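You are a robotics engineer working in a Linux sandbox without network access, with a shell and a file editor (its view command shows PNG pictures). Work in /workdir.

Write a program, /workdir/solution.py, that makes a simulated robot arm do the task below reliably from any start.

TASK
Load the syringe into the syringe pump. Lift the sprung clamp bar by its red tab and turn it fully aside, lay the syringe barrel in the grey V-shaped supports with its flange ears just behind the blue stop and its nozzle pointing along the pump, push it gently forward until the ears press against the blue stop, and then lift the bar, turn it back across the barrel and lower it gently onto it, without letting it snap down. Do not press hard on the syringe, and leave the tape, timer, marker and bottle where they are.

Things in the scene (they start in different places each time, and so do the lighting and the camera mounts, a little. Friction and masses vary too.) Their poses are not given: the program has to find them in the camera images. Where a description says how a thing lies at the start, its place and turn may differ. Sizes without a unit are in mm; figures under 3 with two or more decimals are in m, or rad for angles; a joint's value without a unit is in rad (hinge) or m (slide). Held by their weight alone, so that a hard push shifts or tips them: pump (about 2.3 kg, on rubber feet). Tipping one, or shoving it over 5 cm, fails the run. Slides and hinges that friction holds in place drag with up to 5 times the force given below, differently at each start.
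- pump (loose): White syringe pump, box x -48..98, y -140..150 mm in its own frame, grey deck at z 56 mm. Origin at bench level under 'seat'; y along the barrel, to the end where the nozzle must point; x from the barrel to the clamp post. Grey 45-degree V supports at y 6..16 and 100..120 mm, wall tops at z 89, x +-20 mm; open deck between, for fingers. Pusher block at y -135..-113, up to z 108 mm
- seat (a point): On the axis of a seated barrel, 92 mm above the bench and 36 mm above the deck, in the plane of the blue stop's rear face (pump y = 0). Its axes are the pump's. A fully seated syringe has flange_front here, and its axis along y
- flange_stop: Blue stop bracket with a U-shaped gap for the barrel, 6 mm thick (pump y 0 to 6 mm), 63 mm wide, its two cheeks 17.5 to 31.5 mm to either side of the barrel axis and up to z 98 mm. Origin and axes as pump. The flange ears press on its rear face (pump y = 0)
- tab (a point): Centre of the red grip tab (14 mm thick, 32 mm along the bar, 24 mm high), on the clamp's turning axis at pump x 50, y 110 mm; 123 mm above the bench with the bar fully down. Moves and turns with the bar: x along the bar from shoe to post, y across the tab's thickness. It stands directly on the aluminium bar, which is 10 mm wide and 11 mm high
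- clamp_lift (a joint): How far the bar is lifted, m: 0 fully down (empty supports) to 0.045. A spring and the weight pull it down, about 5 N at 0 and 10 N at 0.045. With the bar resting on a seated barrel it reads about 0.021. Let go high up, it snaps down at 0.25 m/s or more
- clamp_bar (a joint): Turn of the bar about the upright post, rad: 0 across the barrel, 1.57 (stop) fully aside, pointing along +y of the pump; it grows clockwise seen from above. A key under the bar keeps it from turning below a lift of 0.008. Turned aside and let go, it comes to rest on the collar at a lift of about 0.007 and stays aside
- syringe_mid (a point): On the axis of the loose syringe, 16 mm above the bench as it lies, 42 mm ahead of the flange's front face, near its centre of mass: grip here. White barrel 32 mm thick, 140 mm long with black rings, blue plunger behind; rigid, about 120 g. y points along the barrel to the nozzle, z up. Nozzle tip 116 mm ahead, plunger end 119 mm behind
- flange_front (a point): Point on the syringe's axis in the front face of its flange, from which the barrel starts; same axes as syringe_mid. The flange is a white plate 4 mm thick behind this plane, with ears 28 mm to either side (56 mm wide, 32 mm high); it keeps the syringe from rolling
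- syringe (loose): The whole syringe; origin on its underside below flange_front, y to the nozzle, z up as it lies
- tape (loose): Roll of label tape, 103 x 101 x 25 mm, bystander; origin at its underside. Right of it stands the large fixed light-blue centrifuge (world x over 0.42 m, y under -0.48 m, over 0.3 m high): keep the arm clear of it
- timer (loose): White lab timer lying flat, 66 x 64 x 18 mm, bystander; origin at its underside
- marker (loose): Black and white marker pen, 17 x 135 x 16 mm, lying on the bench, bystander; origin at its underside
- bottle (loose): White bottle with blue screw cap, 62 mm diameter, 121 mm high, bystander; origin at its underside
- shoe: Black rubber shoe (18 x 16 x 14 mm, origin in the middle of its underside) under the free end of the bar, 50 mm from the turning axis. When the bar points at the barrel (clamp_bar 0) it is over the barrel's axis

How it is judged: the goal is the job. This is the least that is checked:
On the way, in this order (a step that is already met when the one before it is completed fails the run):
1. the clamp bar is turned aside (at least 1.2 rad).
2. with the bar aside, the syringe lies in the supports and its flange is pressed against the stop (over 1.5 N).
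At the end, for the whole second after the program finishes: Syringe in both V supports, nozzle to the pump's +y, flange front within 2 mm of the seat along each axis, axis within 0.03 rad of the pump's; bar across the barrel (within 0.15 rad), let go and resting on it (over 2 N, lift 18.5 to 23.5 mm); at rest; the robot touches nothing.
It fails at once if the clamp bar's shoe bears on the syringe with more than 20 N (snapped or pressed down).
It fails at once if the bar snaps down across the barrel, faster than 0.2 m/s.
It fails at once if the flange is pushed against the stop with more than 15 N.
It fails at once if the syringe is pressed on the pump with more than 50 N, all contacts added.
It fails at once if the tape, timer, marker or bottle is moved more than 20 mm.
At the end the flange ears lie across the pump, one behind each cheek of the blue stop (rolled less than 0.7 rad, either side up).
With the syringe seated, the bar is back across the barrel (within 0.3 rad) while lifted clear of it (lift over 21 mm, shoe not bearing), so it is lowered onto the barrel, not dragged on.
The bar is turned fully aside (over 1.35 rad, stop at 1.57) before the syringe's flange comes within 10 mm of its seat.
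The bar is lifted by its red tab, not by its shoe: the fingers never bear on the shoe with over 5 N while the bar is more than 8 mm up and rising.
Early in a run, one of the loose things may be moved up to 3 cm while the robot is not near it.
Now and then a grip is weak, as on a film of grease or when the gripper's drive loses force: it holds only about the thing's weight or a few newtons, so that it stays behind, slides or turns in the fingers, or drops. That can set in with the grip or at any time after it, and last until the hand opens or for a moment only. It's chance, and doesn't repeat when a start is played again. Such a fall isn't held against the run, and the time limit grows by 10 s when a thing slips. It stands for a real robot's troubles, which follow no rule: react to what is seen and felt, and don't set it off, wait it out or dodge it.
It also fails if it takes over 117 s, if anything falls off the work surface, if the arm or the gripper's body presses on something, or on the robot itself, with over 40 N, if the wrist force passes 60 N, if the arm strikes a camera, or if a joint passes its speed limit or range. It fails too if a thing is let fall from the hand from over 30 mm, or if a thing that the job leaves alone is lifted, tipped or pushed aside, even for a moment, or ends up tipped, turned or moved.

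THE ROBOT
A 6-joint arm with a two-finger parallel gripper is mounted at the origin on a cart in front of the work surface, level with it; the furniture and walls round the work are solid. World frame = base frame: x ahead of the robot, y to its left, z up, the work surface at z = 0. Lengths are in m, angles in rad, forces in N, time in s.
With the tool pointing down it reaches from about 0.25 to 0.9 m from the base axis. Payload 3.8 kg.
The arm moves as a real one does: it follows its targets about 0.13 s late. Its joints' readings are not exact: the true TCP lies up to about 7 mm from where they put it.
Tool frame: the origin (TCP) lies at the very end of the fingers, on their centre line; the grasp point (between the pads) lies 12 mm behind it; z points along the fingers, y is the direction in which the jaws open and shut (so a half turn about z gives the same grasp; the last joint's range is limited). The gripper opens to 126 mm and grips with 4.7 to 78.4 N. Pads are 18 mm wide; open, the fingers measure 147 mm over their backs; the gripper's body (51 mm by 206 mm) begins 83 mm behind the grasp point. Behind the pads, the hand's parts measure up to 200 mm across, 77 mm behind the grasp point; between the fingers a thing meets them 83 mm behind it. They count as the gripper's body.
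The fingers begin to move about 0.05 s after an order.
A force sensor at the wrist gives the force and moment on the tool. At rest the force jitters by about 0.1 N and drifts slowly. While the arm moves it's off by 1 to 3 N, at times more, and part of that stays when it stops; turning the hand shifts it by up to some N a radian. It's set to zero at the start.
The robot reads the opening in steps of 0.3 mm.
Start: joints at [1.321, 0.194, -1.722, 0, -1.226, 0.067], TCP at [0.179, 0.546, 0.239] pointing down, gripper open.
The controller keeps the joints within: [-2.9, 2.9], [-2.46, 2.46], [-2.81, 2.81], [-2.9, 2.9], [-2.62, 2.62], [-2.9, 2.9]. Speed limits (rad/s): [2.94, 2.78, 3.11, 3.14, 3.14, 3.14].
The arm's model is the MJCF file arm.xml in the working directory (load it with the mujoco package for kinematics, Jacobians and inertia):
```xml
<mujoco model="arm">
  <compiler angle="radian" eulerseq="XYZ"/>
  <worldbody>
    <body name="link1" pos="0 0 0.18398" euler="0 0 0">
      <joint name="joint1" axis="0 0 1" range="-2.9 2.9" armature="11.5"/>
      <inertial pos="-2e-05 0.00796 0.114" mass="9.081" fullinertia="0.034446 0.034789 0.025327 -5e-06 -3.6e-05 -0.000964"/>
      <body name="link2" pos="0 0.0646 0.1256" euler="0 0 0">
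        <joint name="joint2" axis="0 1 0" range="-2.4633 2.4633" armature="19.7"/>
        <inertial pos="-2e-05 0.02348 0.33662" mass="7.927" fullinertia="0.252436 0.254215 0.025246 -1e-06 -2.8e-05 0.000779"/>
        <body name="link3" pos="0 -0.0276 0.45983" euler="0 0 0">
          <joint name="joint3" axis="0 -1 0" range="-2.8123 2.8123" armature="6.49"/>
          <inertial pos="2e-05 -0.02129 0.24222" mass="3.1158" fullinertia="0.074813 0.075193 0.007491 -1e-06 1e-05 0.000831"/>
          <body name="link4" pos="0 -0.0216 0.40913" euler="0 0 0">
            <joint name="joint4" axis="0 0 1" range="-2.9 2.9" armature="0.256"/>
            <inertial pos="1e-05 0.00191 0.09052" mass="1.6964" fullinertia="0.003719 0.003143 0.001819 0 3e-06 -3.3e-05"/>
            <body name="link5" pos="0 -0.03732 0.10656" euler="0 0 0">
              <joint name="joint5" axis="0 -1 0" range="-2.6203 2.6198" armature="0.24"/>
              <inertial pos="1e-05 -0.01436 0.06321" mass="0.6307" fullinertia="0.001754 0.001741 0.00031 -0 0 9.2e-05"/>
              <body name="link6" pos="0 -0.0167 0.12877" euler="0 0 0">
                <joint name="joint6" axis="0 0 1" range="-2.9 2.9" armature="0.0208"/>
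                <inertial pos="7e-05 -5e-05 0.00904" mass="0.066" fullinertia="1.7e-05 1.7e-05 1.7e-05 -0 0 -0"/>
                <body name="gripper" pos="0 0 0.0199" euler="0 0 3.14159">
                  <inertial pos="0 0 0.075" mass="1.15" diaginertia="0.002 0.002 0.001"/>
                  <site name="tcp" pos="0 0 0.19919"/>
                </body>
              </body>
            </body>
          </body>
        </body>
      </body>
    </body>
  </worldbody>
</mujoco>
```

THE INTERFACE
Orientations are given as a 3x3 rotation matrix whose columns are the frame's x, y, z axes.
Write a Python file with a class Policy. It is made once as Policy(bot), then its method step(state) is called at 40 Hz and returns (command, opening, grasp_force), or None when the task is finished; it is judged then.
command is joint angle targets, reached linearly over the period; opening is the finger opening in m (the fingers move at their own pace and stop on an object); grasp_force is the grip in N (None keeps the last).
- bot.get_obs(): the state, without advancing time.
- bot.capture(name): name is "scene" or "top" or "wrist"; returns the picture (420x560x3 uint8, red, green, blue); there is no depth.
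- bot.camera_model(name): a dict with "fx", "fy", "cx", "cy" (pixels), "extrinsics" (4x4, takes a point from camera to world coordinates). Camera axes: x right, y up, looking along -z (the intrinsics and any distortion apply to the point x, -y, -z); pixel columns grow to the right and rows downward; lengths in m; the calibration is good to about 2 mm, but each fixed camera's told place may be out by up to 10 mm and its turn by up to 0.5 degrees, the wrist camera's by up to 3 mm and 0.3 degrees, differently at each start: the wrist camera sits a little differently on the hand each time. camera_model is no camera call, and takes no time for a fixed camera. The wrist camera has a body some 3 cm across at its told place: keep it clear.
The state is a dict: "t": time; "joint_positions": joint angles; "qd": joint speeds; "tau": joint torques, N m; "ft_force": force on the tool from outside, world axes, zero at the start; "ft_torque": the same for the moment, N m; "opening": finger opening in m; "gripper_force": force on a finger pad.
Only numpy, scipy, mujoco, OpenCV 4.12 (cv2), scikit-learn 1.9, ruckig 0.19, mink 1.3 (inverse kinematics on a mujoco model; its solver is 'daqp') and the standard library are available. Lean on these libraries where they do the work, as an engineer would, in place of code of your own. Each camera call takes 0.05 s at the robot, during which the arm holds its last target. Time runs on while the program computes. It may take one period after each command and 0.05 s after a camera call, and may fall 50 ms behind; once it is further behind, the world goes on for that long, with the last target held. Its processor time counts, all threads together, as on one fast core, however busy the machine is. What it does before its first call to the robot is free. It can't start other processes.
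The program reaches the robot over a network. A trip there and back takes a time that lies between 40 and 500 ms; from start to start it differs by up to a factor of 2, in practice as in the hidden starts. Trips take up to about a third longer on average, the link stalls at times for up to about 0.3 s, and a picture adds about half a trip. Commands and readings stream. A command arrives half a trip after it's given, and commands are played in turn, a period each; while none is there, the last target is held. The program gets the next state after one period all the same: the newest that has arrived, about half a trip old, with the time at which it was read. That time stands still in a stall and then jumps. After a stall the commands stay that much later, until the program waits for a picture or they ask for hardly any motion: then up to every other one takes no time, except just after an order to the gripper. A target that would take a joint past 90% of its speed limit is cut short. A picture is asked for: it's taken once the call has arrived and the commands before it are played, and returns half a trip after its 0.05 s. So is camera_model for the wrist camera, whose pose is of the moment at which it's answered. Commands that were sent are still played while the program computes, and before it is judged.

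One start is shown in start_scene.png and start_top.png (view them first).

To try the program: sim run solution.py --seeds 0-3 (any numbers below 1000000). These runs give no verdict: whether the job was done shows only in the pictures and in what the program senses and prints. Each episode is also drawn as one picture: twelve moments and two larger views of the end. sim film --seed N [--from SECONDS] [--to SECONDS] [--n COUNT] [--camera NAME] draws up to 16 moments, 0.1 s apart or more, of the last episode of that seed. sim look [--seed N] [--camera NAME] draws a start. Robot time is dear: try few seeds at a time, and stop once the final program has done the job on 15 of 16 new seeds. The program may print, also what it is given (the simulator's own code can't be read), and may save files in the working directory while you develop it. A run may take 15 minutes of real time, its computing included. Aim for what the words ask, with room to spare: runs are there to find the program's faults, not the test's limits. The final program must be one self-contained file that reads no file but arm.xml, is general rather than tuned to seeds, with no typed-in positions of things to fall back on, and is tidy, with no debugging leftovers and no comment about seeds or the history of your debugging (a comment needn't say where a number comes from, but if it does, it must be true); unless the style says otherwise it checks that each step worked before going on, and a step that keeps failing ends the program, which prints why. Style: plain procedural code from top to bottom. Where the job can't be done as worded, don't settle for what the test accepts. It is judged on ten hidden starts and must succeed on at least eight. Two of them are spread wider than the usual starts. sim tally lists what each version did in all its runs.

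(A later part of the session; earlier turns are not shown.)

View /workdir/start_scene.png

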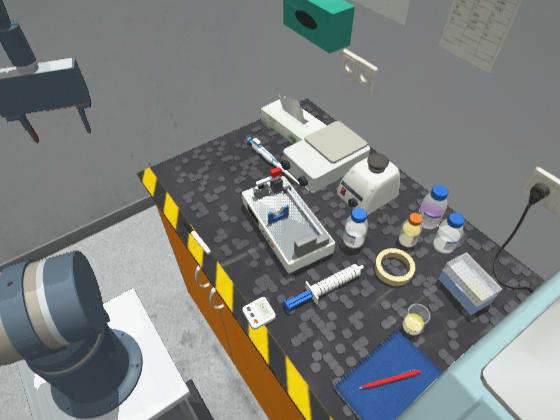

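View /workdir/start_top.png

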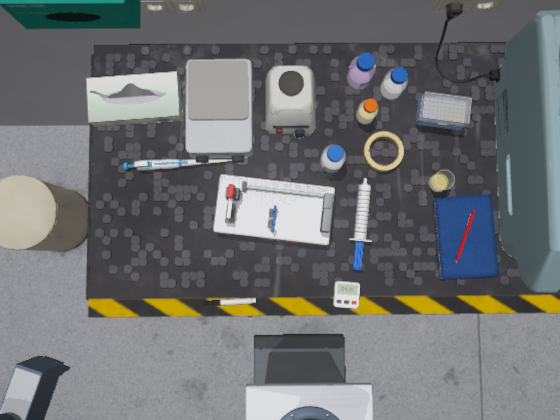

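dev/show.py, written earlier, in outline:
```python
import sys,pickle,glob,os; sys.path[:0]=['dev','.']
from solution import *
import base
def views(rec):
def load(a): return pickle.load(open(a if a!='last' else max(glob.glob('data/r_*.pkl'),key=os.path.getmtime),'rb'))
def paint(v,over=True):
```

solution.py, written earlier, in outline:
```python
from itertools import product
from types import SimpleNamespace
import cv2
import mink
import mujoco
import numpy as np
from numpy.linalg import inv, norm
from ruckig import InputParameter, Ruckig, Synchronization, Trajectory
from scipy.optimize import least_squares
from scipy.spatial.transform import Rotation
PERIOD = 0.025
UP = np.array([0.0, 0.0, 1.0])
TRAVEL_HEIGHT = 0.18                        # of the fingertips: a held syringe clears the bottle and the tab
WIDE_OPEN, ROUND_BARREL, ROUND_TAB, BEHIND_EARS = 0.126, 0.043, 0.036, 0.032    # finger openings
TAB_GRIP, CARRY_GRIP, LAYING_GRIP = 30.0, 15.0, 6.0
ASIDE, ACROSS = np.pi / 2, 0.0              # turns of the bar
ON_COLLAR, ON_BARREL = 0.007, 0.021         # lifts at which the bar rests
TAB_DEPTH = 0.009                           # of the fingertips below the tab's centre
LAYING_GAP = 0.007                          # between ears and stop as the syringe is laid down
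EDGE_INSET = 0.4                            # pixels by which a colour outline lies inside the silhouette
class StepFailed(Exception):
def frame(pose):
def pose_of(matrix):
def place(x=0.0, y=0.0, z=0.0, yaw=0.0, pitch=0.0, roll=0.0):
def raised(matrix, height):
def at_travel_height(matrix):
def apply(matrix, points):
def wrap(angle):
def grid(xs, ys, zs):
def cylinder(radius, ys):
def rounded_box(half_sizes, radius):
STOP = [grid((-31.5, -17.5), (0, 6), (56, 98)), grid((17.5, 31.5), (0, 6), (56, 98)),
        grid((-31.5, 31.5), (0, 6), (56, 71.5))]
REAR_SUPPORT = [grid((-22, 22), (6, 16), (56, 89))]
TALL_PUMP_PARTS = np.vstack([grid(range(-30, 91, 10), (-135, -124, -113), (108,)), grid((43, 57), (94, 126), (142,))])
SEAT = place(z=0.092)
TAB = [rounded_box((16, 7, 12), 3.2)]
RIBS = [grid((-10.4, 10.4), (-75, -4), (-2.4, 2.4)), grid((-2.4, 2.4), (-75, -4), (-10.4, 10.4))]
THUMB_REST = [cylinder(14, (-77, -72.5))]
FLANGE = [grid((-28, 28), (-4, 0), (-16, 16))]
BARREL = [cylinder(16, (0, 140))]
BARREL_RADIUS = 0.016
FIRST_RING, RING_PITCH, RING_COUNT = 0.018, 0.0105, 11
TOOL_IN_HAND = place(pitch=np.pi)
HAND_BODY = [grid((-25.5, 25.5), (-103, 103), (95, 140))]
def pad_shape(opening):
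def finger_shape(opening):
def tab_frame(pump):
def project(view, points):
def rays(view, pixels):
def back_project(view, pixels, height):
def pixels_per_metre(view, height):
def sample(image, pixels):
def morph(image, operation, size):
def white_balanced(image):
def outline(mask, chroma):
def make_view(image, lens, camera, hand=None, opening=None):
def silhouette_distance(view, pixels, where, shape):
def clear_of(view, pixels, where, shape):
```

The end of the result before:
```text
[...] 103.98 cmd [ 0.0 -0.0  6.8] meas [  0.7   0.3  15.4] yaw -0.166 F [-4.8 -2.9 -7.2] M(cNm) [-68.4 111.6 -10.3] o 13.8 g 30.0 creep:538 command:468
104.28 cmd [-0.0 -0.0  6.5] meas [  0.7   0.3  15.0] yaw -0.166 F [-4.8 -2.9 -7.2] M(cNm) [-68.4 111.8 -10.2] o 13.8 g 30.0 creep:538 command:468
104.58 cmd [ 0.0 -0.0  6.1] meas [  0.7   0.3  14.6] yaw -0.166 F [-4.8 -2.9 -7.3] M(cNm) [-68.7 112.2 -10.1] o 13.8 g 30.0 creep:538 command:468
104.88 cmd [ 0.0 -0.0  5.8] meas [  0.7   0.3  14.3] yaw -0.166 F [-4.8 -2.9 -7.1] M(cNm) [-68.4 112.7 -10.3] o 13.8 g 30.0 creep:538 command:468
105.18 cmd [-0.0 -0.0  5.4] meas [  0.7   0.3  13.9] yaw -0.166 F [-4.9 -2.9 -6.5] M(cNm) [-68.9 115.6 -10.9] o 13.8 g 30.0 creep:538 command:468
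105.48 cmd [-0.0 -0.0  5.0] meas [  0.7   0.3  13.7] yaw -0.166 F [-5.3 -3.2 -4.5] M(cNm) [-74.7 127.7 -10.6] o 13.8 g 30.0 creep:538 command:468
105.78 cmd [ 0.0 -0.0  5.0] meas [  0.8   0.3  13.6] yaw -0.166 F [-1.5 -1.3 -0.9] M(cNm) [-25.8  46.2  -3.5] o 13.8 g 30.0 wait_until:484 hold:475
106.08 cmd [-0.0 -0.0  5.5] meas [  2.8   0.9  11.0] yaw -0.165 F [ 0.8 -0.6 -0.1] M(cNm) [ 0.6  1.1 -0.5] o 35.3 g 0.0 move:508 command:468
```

```bash
cd /workdir && python dev/show.py data/r_2219610.pkl all x
```

View /workdir/m.png

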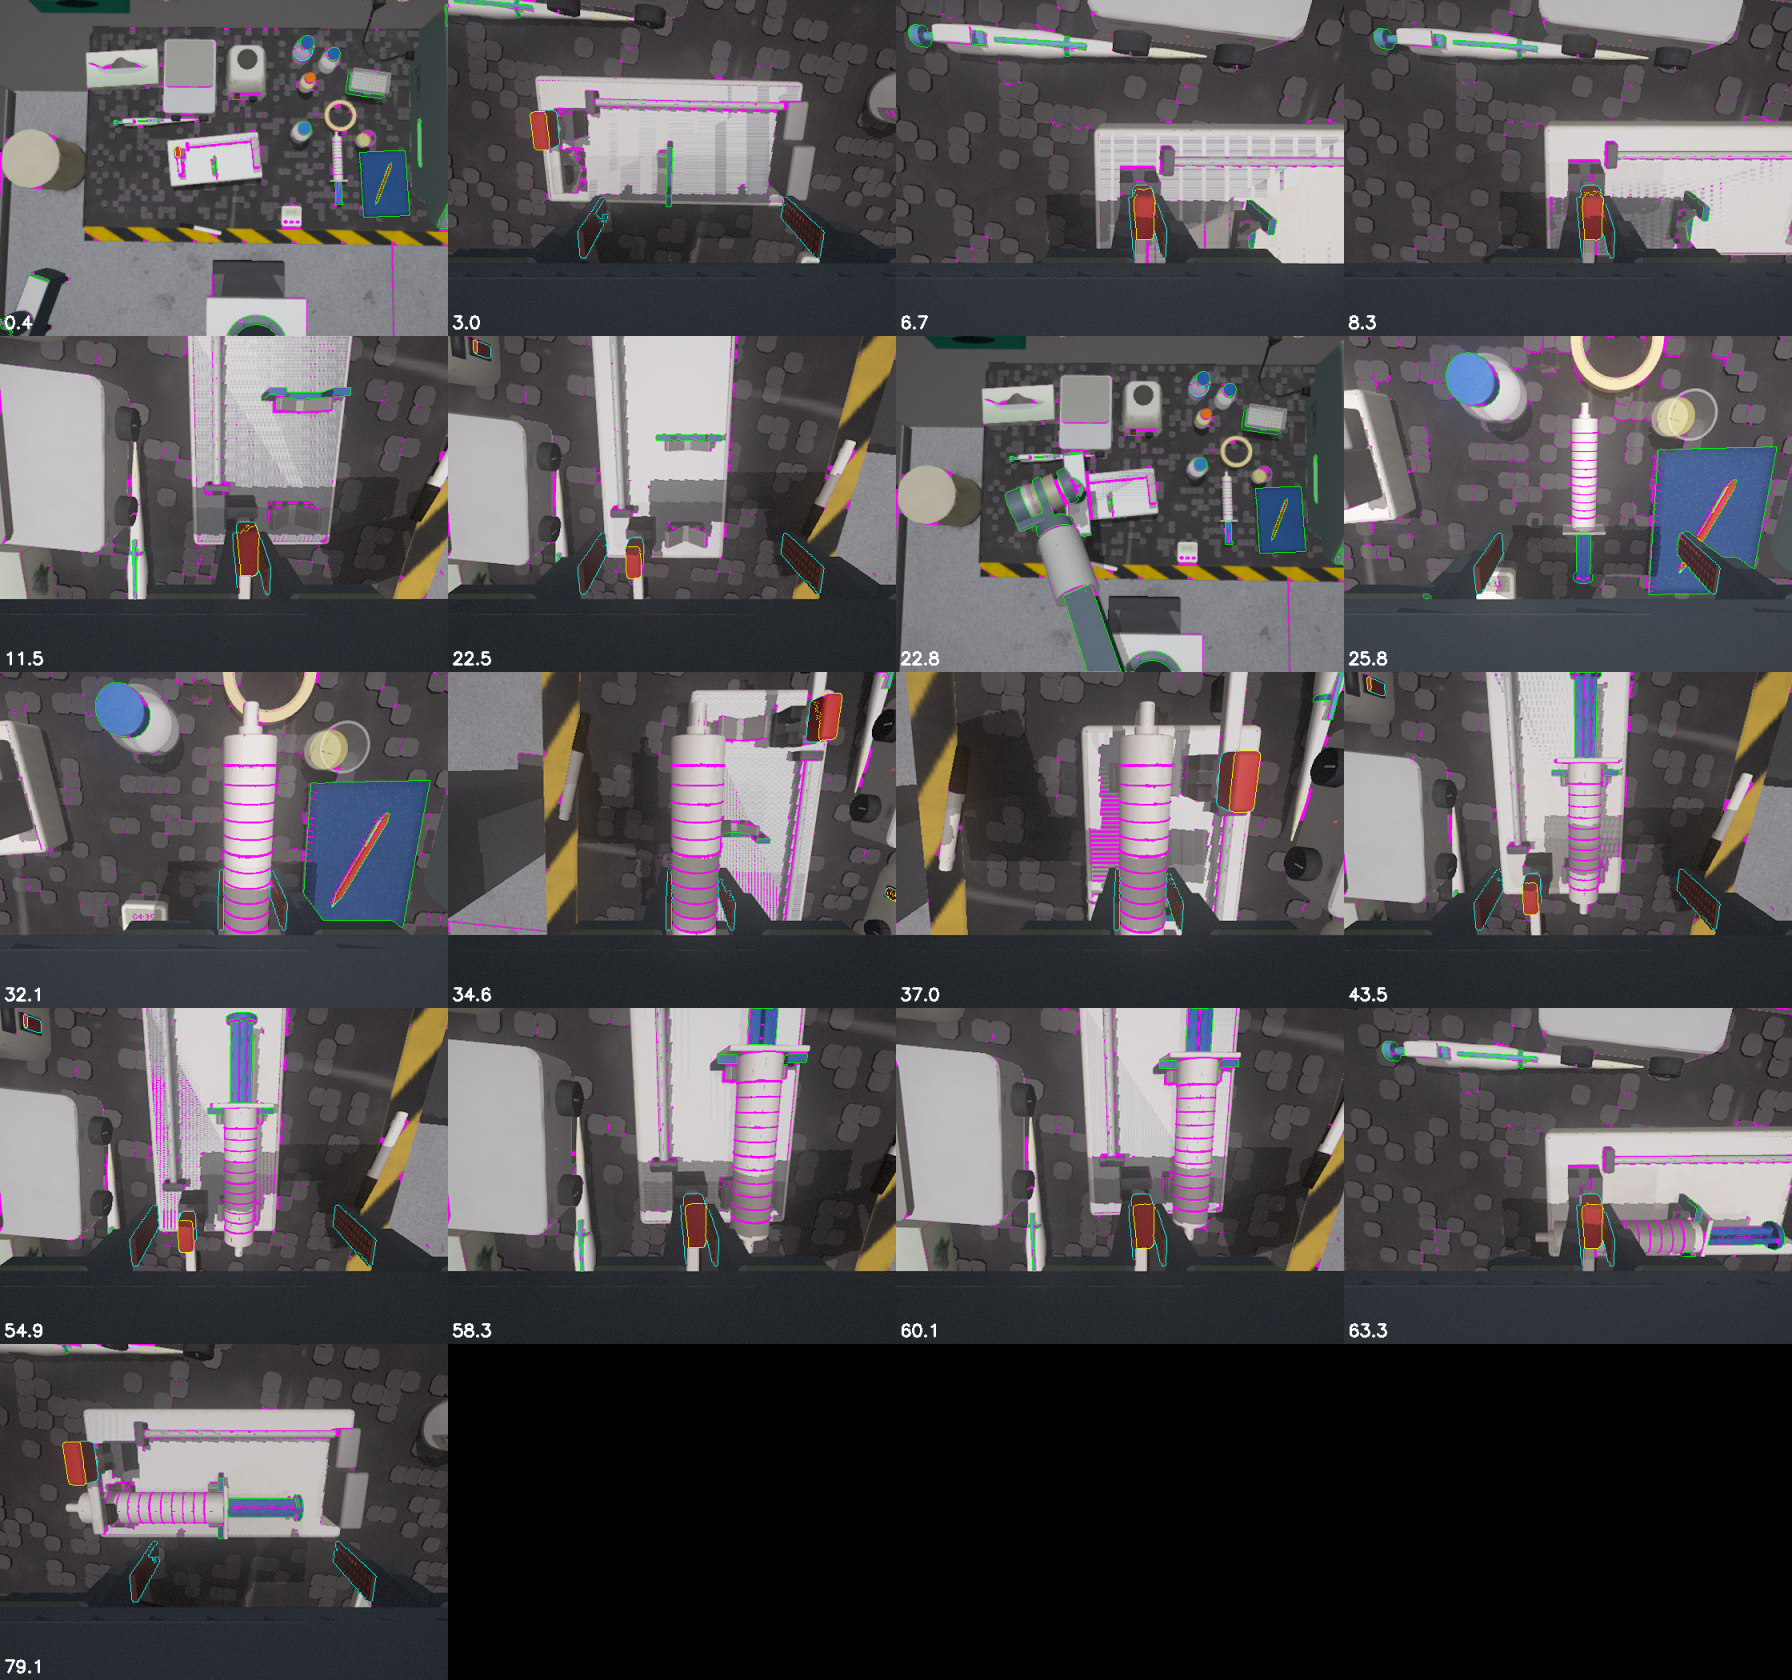

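```bash
cd /workdir && cat > dev/thr.py <<'E'
import sys; sys.path.insert(0,'dev')
from show import *
import solution as S
for f in ('2219610','2218966','2218043','2216148'):
    V=views(load(f'data/r_{f}.pkl')); print(f)
    V=[v for v in V if v.hand is not None]
    for v in V:
        r,g,b=white_balanced(v.im).transpose(2,0,1)
        reddish=(r-g>7+0.07*g)&(g-b<4+0.3*(r-g))
        v.outs=[outline(reddish&(r-g>t),r-g) for t in (48,30,22,0)]
    import io,contextlib
    with contextlib.redirect_stdout(io.StringIO()):
        p0=fit_pump(V[0],np.r_[search_pump(V[0]),0,0],(0,0.02))
    for v in V:
        row=[]
        for o in v.outs:
            v.red_outline=o; buf=io.StringIO()
            with contextlib.redirect_stdout(buf):
                if v.opening<0.02: tab_height_in_hand(v,0.009)
                elif v.opening>0.1 and norm(v.hand[:2,3]-p0[:2])<0.15:
                    try: measure_pump(v,np.r_[p0[:6],(0.007,1.57) if abs(wrap(pose_of(v.hand)[3]-p0[3]))>0.7 else (0 if v.t<30 else 0.021,0)])
                    except StepFailed: pass
            row.append(buf.getvalue().strip().split('\n')[-1])
        if row[0]:
            if v.opening<0.02: print('%.1f'%v.t,' | '.join(row))
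            else: print('%.1f'%v.t); [print('     ',x) for x in row]
E
python dev/thr.py
```

```text
2219610
3.0
      pump [566.2 131.1   4.7 119.9   0.    0.    0.7  -2.4] 79 154
      pump [566.3 131.1   4.8 119.3   0.    0.    0.6  -1.5] 99 154
      pump [566.1 131.    4.6 117.4   0.    0.    0.9  -2.9] 146 153
      pump [566.1 131.    4.6 117.2   0.    0.    1.   -3.5] 149 153
6.7 tab 9.1 26 | tab 8.8 56 | tab 8.8 58 | tab 8.8 58
8.3 tab 9.5 21 | tab 9.2 55 | tab 9.2 56 | tab 9.2 59
11.5 tab 9.3 23 | tab 9.1 55 | tab 9.1 55 | tab 9.1 57
22.5
      pump [ 566.2  131.4    4.6  115.1    0.     0.     7.4 1590.3] 65 170
      pump [ 566.2  131.4    4.6  114.2    0.     0.     7.3 1593.5] 126 170
      pump [ 566.1  131.4    4.5  114.8    0.     0.     7.3 1583.1] 127 170
      pump [ 566.1  131.4    4.5  115.2    0.     0.     7.3 1579.6] 130 170
43.5
      pump [ 566.6  131.9    4.7  115.2    0.     0.     7.6 1584.6] 64 87
      pump [ 566.6  131.9    4.7  114.7    0.     0.     7.7 1589.3] 117 87
      pump [ 566.6  131.9    4.7  114.9    0.     0.     7.7 1587.1] 126 87
      pump [ 566.5  131.9    4.6  115.4    0.     0.     7.7 1578.6] 130 87
54.9
      pump [ 566.5  131.9    4.5  114.2    0.     0.     7.7 1583.2] 67 87
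      pump [ 566.5  131.9    4.5  113.9    0.     0.     7.7 1586.5] 126 87
      pump [ 566.5  131.9    4.5  114.1    0.     0.     7.7 1586. ] 129 87
      pump [ 566.5  131.8    4.5  115.1    0.     0.     7.7 1574. ] 131 87
58.3 tab 8.9 18 | tab 8.7 55 | tab 8.7 56 | tab 8.7 58
60.1 tab 9.6 18 | tab 9.6 50 | tab 9.6 49 | tab 9.6 52
63.3 tab 9.8 18 | tab 9.7 54 | tab 9.7 54 | tab 9.7 55
79.1
      pump [567.  132.5   4.3 115.7   0.    0.   22.1  -2.4] 90 76
      pump [567.  132.4   5.1 115.    0.    0.   21.5  -3.9] 118 77
      pump [566.8 132.4   4.1 113.    0.    0.   22.5  -5. ] 167 77
      pump [566.8 132.4   4.1 112.7   0.    0.   22.5  -4.5] 172 77
2218966
3.4
      pump [ 519.3   45.     4.5 -155.1    0.     0.     0.4   -1.3] 144 111
      pump [ 519.3   45.     4.5 -155.2    0.     0.     0.4   -1.5] 146 111
      pump [ 519.3   45.     4.5 -155.2    0.     0.     0.4   -1.7] 146 111
      pump [ 519.3   45.     4.5 -155.3    0.     0.     0.4   -1.3] 149 111
7.3 tab -2.2 15 | tab -3.0 15 | tab -3.2 15 | tab -3.4 15
9.0 tab -0.8 4 | tab -0.8 4 | tab -0.8 4 | tab -1.9 10
28.9
      pump [ 541.    43.2    4.2 -164.1    0.     0.     1.1   -6.3] 154 170
      pump [ 541.    43.2    4.2 -164.3    0.     0.     1.1   -6.3] 157 170
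      pump [ 541.    43.2    4.2 -164.3    0.     0.     1.1   -6.1] 157 170
      pump [ 541.    43.2    4.2 -164.3    0.     0.     1.1   -6.5] 159 170
32.8 tab 7.7 56 | tab 7.7 57 | tab 7.7 58 | tab 7.7 59
34.5 tab 8.0 56 | tab 8.0 58 | tab 8.0 58 | tab 8.0 60
37.8 tab 8.0 56 | tab 8.0 58 | tab 8.0 59 | tab 8.0 60
43.9
         pump [ 540.8   43.2    4.3 -165.7    0.     0.     7.2 1574.1] 127 179
         pump [ 540.8   43.2    4.3 -165.6    0.     0.     7.2 1571.1] 127 179
         pump [ 540.8   43.2    4.3 -165.5    0.     0.     7.2 1571.4] 128 179
         pump [ 540.8   43.2    4.3 -165.4    0.     0.     7.2 1570.5] 131 179
72.0
         pump [ 541.4   43.5    4.5 -164.4    0.     0.     7.7 1576.4] 125 94
         pump [ 541.4   43.5    4.5 -164.1    0.     0.     7.7 1571.6] 129 94
         pump [ 541.4   43.5    4.5 -164.     0.     0.     7.7 1571.2] 129 94
         pump [ 541.4   43.5    4.5 -164.     0.     0.     7.7 1570. ] 131 94
84.2
         pump [ 541.3   43.3    3.9 -164.8    0.     0.     7.7 1578.7] 124 95
         pump [ 541.3   43.3    3.9 -164.4    0.     0.     7.7 1573. ] 128 95
         pump [ 541.3   43.3    3.9 -164.3    0.     0.     7.7 1572.2] 129 95
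         pump [ 541.2   43.3    3.9 -164.2    0.     0.     7.7 1570.2] 130 95
87.9 tab 9.3 55 | tab 9.3 55 | tab 9.3 57 | tab 9.3 58
89.8 tab 10.1 51 | tab 10.1 51 | tab 10.1 53 | tab 10.1 54
93.1 tab 10.4 53 | tab 10.4 55 | tab 10.4 55 | tab 10.3 57
108.4
      pump [ 541.4   43.7    4.4 -164.7    0.     0.    21.7   -1.1] 165 100
      pump [ 541.3   43.7    4.3 -164.8    0.     0.    21.7   -1.2] 168 100
      pump [ 541.3   43.7    4.4 -164.9    0.     0.    21.7   -1.1] 168 100
      pump [ 541.3   43.7    4.3 -164.9    0.     0.    21.7   -1.3] 170 100
2218043
3.1
      pump [554.   26.7   4.6 149.    0.    0.    1.3  -1.2] 142 86
      pump [554.   26.7   4.5 148.9   0.    0.    1.3  -1.3] 145 86
      pump [554.   26.7   4.5 148.9   0.    0.    1.3  -1.2] 146 86
      pump [554.   26.7   4.5 148.7   0.    0.    1.3  -1.5] 150 86
6.7 tab 12.8 6 | tab 12.5 9 | tab 12.5 9 | tab 13.0 5
8.2 tab 12.2 3 | tab 12.5 3 | tab 12.5 3 | tab 12.5 3
24.5
      pump [541.7  28.1   4.6 134.4   0.    0.    1.1  52.3] 144 165
      pump [541.7  28.1   4.6 134.3   0.    0.    1.1  52.6] 147 165
      pump [541.7  28.1   4.6 134.3   0.    0.    1.1  52.3] 148 165
      pump [541.7  28.1   4.6 134.2   0.    0.    1.1  52.5] 150 165
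28.1 tab 7.6 49 | tab 7.5 51 | tab 7.6 52 | tab 7.6 54
29.7 tab 8.2 21 | tab 7.9 57 | tab 7.9 58 | tab 7.9 59
32.7 tab 7.9 56 | tab 7.9 58 | tab 7.9 59 | tab 7.9 60
39.3
      pump [ 543.3   29.     4.2  127.6    0.     0.     7.3 1565.4] 124 163
      pump [ 543.3   29.     4.2  127.6    0.     0.     7.3 1564.7] 127 163
      pump [ 543.3   29.     4.2  127.6    0.     0.     7.2 1564.6] 129 163
      pump [ 543.3   29.     4.2  127.6    0.     0.     7.2 1564.4] 130 163
59.5
      pump [ 544.    29.2    4.4  127.8    0.     0.     7.7 1565.3] 125 85
      pump [ 544.    29.2    4.4  127.8    0.     0.     7.7 1563.1] 128 85
      pump [ 544.    29.2    4.4  127.8    0.     0.     7.6 1563. ] 130 85
      pump [ 544.    29.2    4.4  127.9    0.     0.     7.7 1562.9] 131 85
71.7
      pump [ 547.2   25.6    7.5  161.7    0.     0.     9.9 1606.4] 126 55
      pump [ 547.1   25.6    7.5  161.4    0.     0.    10.  1605.1] 127 55
      pump [ 547.2   25.6    7.5  162.2    0.     0.     9.9 1605.5] 131 55
      pump [ 547.2   25.6    7.5  161.7    0.     0.    10.  1605.3] 131 55
75.0 tab 6.6 57 | tab 6.6 60 | tab 6.6 61 | tab 6.6 61
76.7 tab 6.7 31 | tab 6.7 33 | tab 6.7 32 | tab 6.7 33
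79.9 tab 7.3 47 | tab 7.2 50 | tab 7.2 49 | tab 7.2 51
87.2
      pump [544.4  29.6   4.6 130.8   0.    0.   21.8  -0.3] 164 91
      pump [544.3  29.6   4.6 130.8   0.    0.   21.8  -0.1] 167 91
      pump [544.3  29.6   4.6 130.8   0.    0.   21.8  -0.2] 167 91
      pump [544.3  29.6   4.6 130.7   0.    0.   21.8  -0.6] 169 91
2216148
3.2
      pump [556.1 113.8   5.  187.4   0.    0.    0.7  -2.2] 148 98
      pump [556.1 113.8   5.  187.3   0.    0.    0.7  -2. ] 150 98
      pump [556.1 113.8   5.  187.3   0.    0.    0.7  -1.7] 152 98
      pump [556.1 113.8   5.  187.3   0.    0.    0.7  -2.1] 153 98
7.2 tab 8.0 44 | tab 8.0 46 | tab 8.0 46 | tab 8.0 48
8.8 tab 8.5 57 | tab 8.5 59 | tab 8.5 61 | tab 8.5 60
12.1 tab 8.6 57 | tab 8.6 60 | tab 8.6 58 | tab 8.6 60
18.4
      pump [ 556.7  114.7    4.   184.7    0.     0.     7.7 1565.2] 124 167
      pump [ 556.7  114.7    4.   184.7    0.     0.     7.7 1564.4] 128 167
      pump [ 556.7  114.7    4.   184.7    0.     0.     7.7 1564.3] 128 167
      pump [ 556.7  114.7    4.   184.7    0.     0.     7.7 1564.2] 131 167
39.2
      pump [ 557.5  114.9    4.7  185.7    0.     0.     7.7 1559.4] 127 85
      pump [ 557.5  114.8    4.7  185.8    0.     0.     7.7 1559. ] 128 85
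      pump [ 557.5  114.8    4.7  185.8    0.     0.     7.7 1559.7] 131 85
      pump [ 557.5  114.8    4.7  185.8    0.     0.     7.7 1559.2] 132 85
50.9
      pump [ 557.8  115.2    4.5  184.     0.     0.     8.1 1556.9] 128 68
      pump [ 557.8  115.2    4.5  184.     0.     0.     8.1 1557. ] 129 68
      pump [ 557.8  115.2    4.5  184.     0.     0.     8.1 1556.2] 130 68
      pump [ 557.8  115.2    4.5  184.     0.     0.     8.1 1556.1] 132 68
54.6 tab 7.6 58 | tab 7.6 59 | tab 7.6 59 | tab 7.6 62
56.4 tab 7.7 58 | tab 7.6 59 | tab 7.6 60 | tab 7.7 59
59.6 tab 8.3 53 | tab 8.3 55 | tab 8.3 56 | tab 8.3 57
65.8
      pump [557.7 116.5   4.5 178.8   0.    0.   21.9  -3.6] 166 71
      pump [557.7 116.5   4.5 178.7   0.    0.   21.9  -3.6] 167 71
      pump [557.7 116.5   4.5 178.7   0.    0.   21.9  -3.5] 169 71
      pump [557.6 116.4   4.5 178.5   0.    0.   21.9  -3.6] 170 71
```

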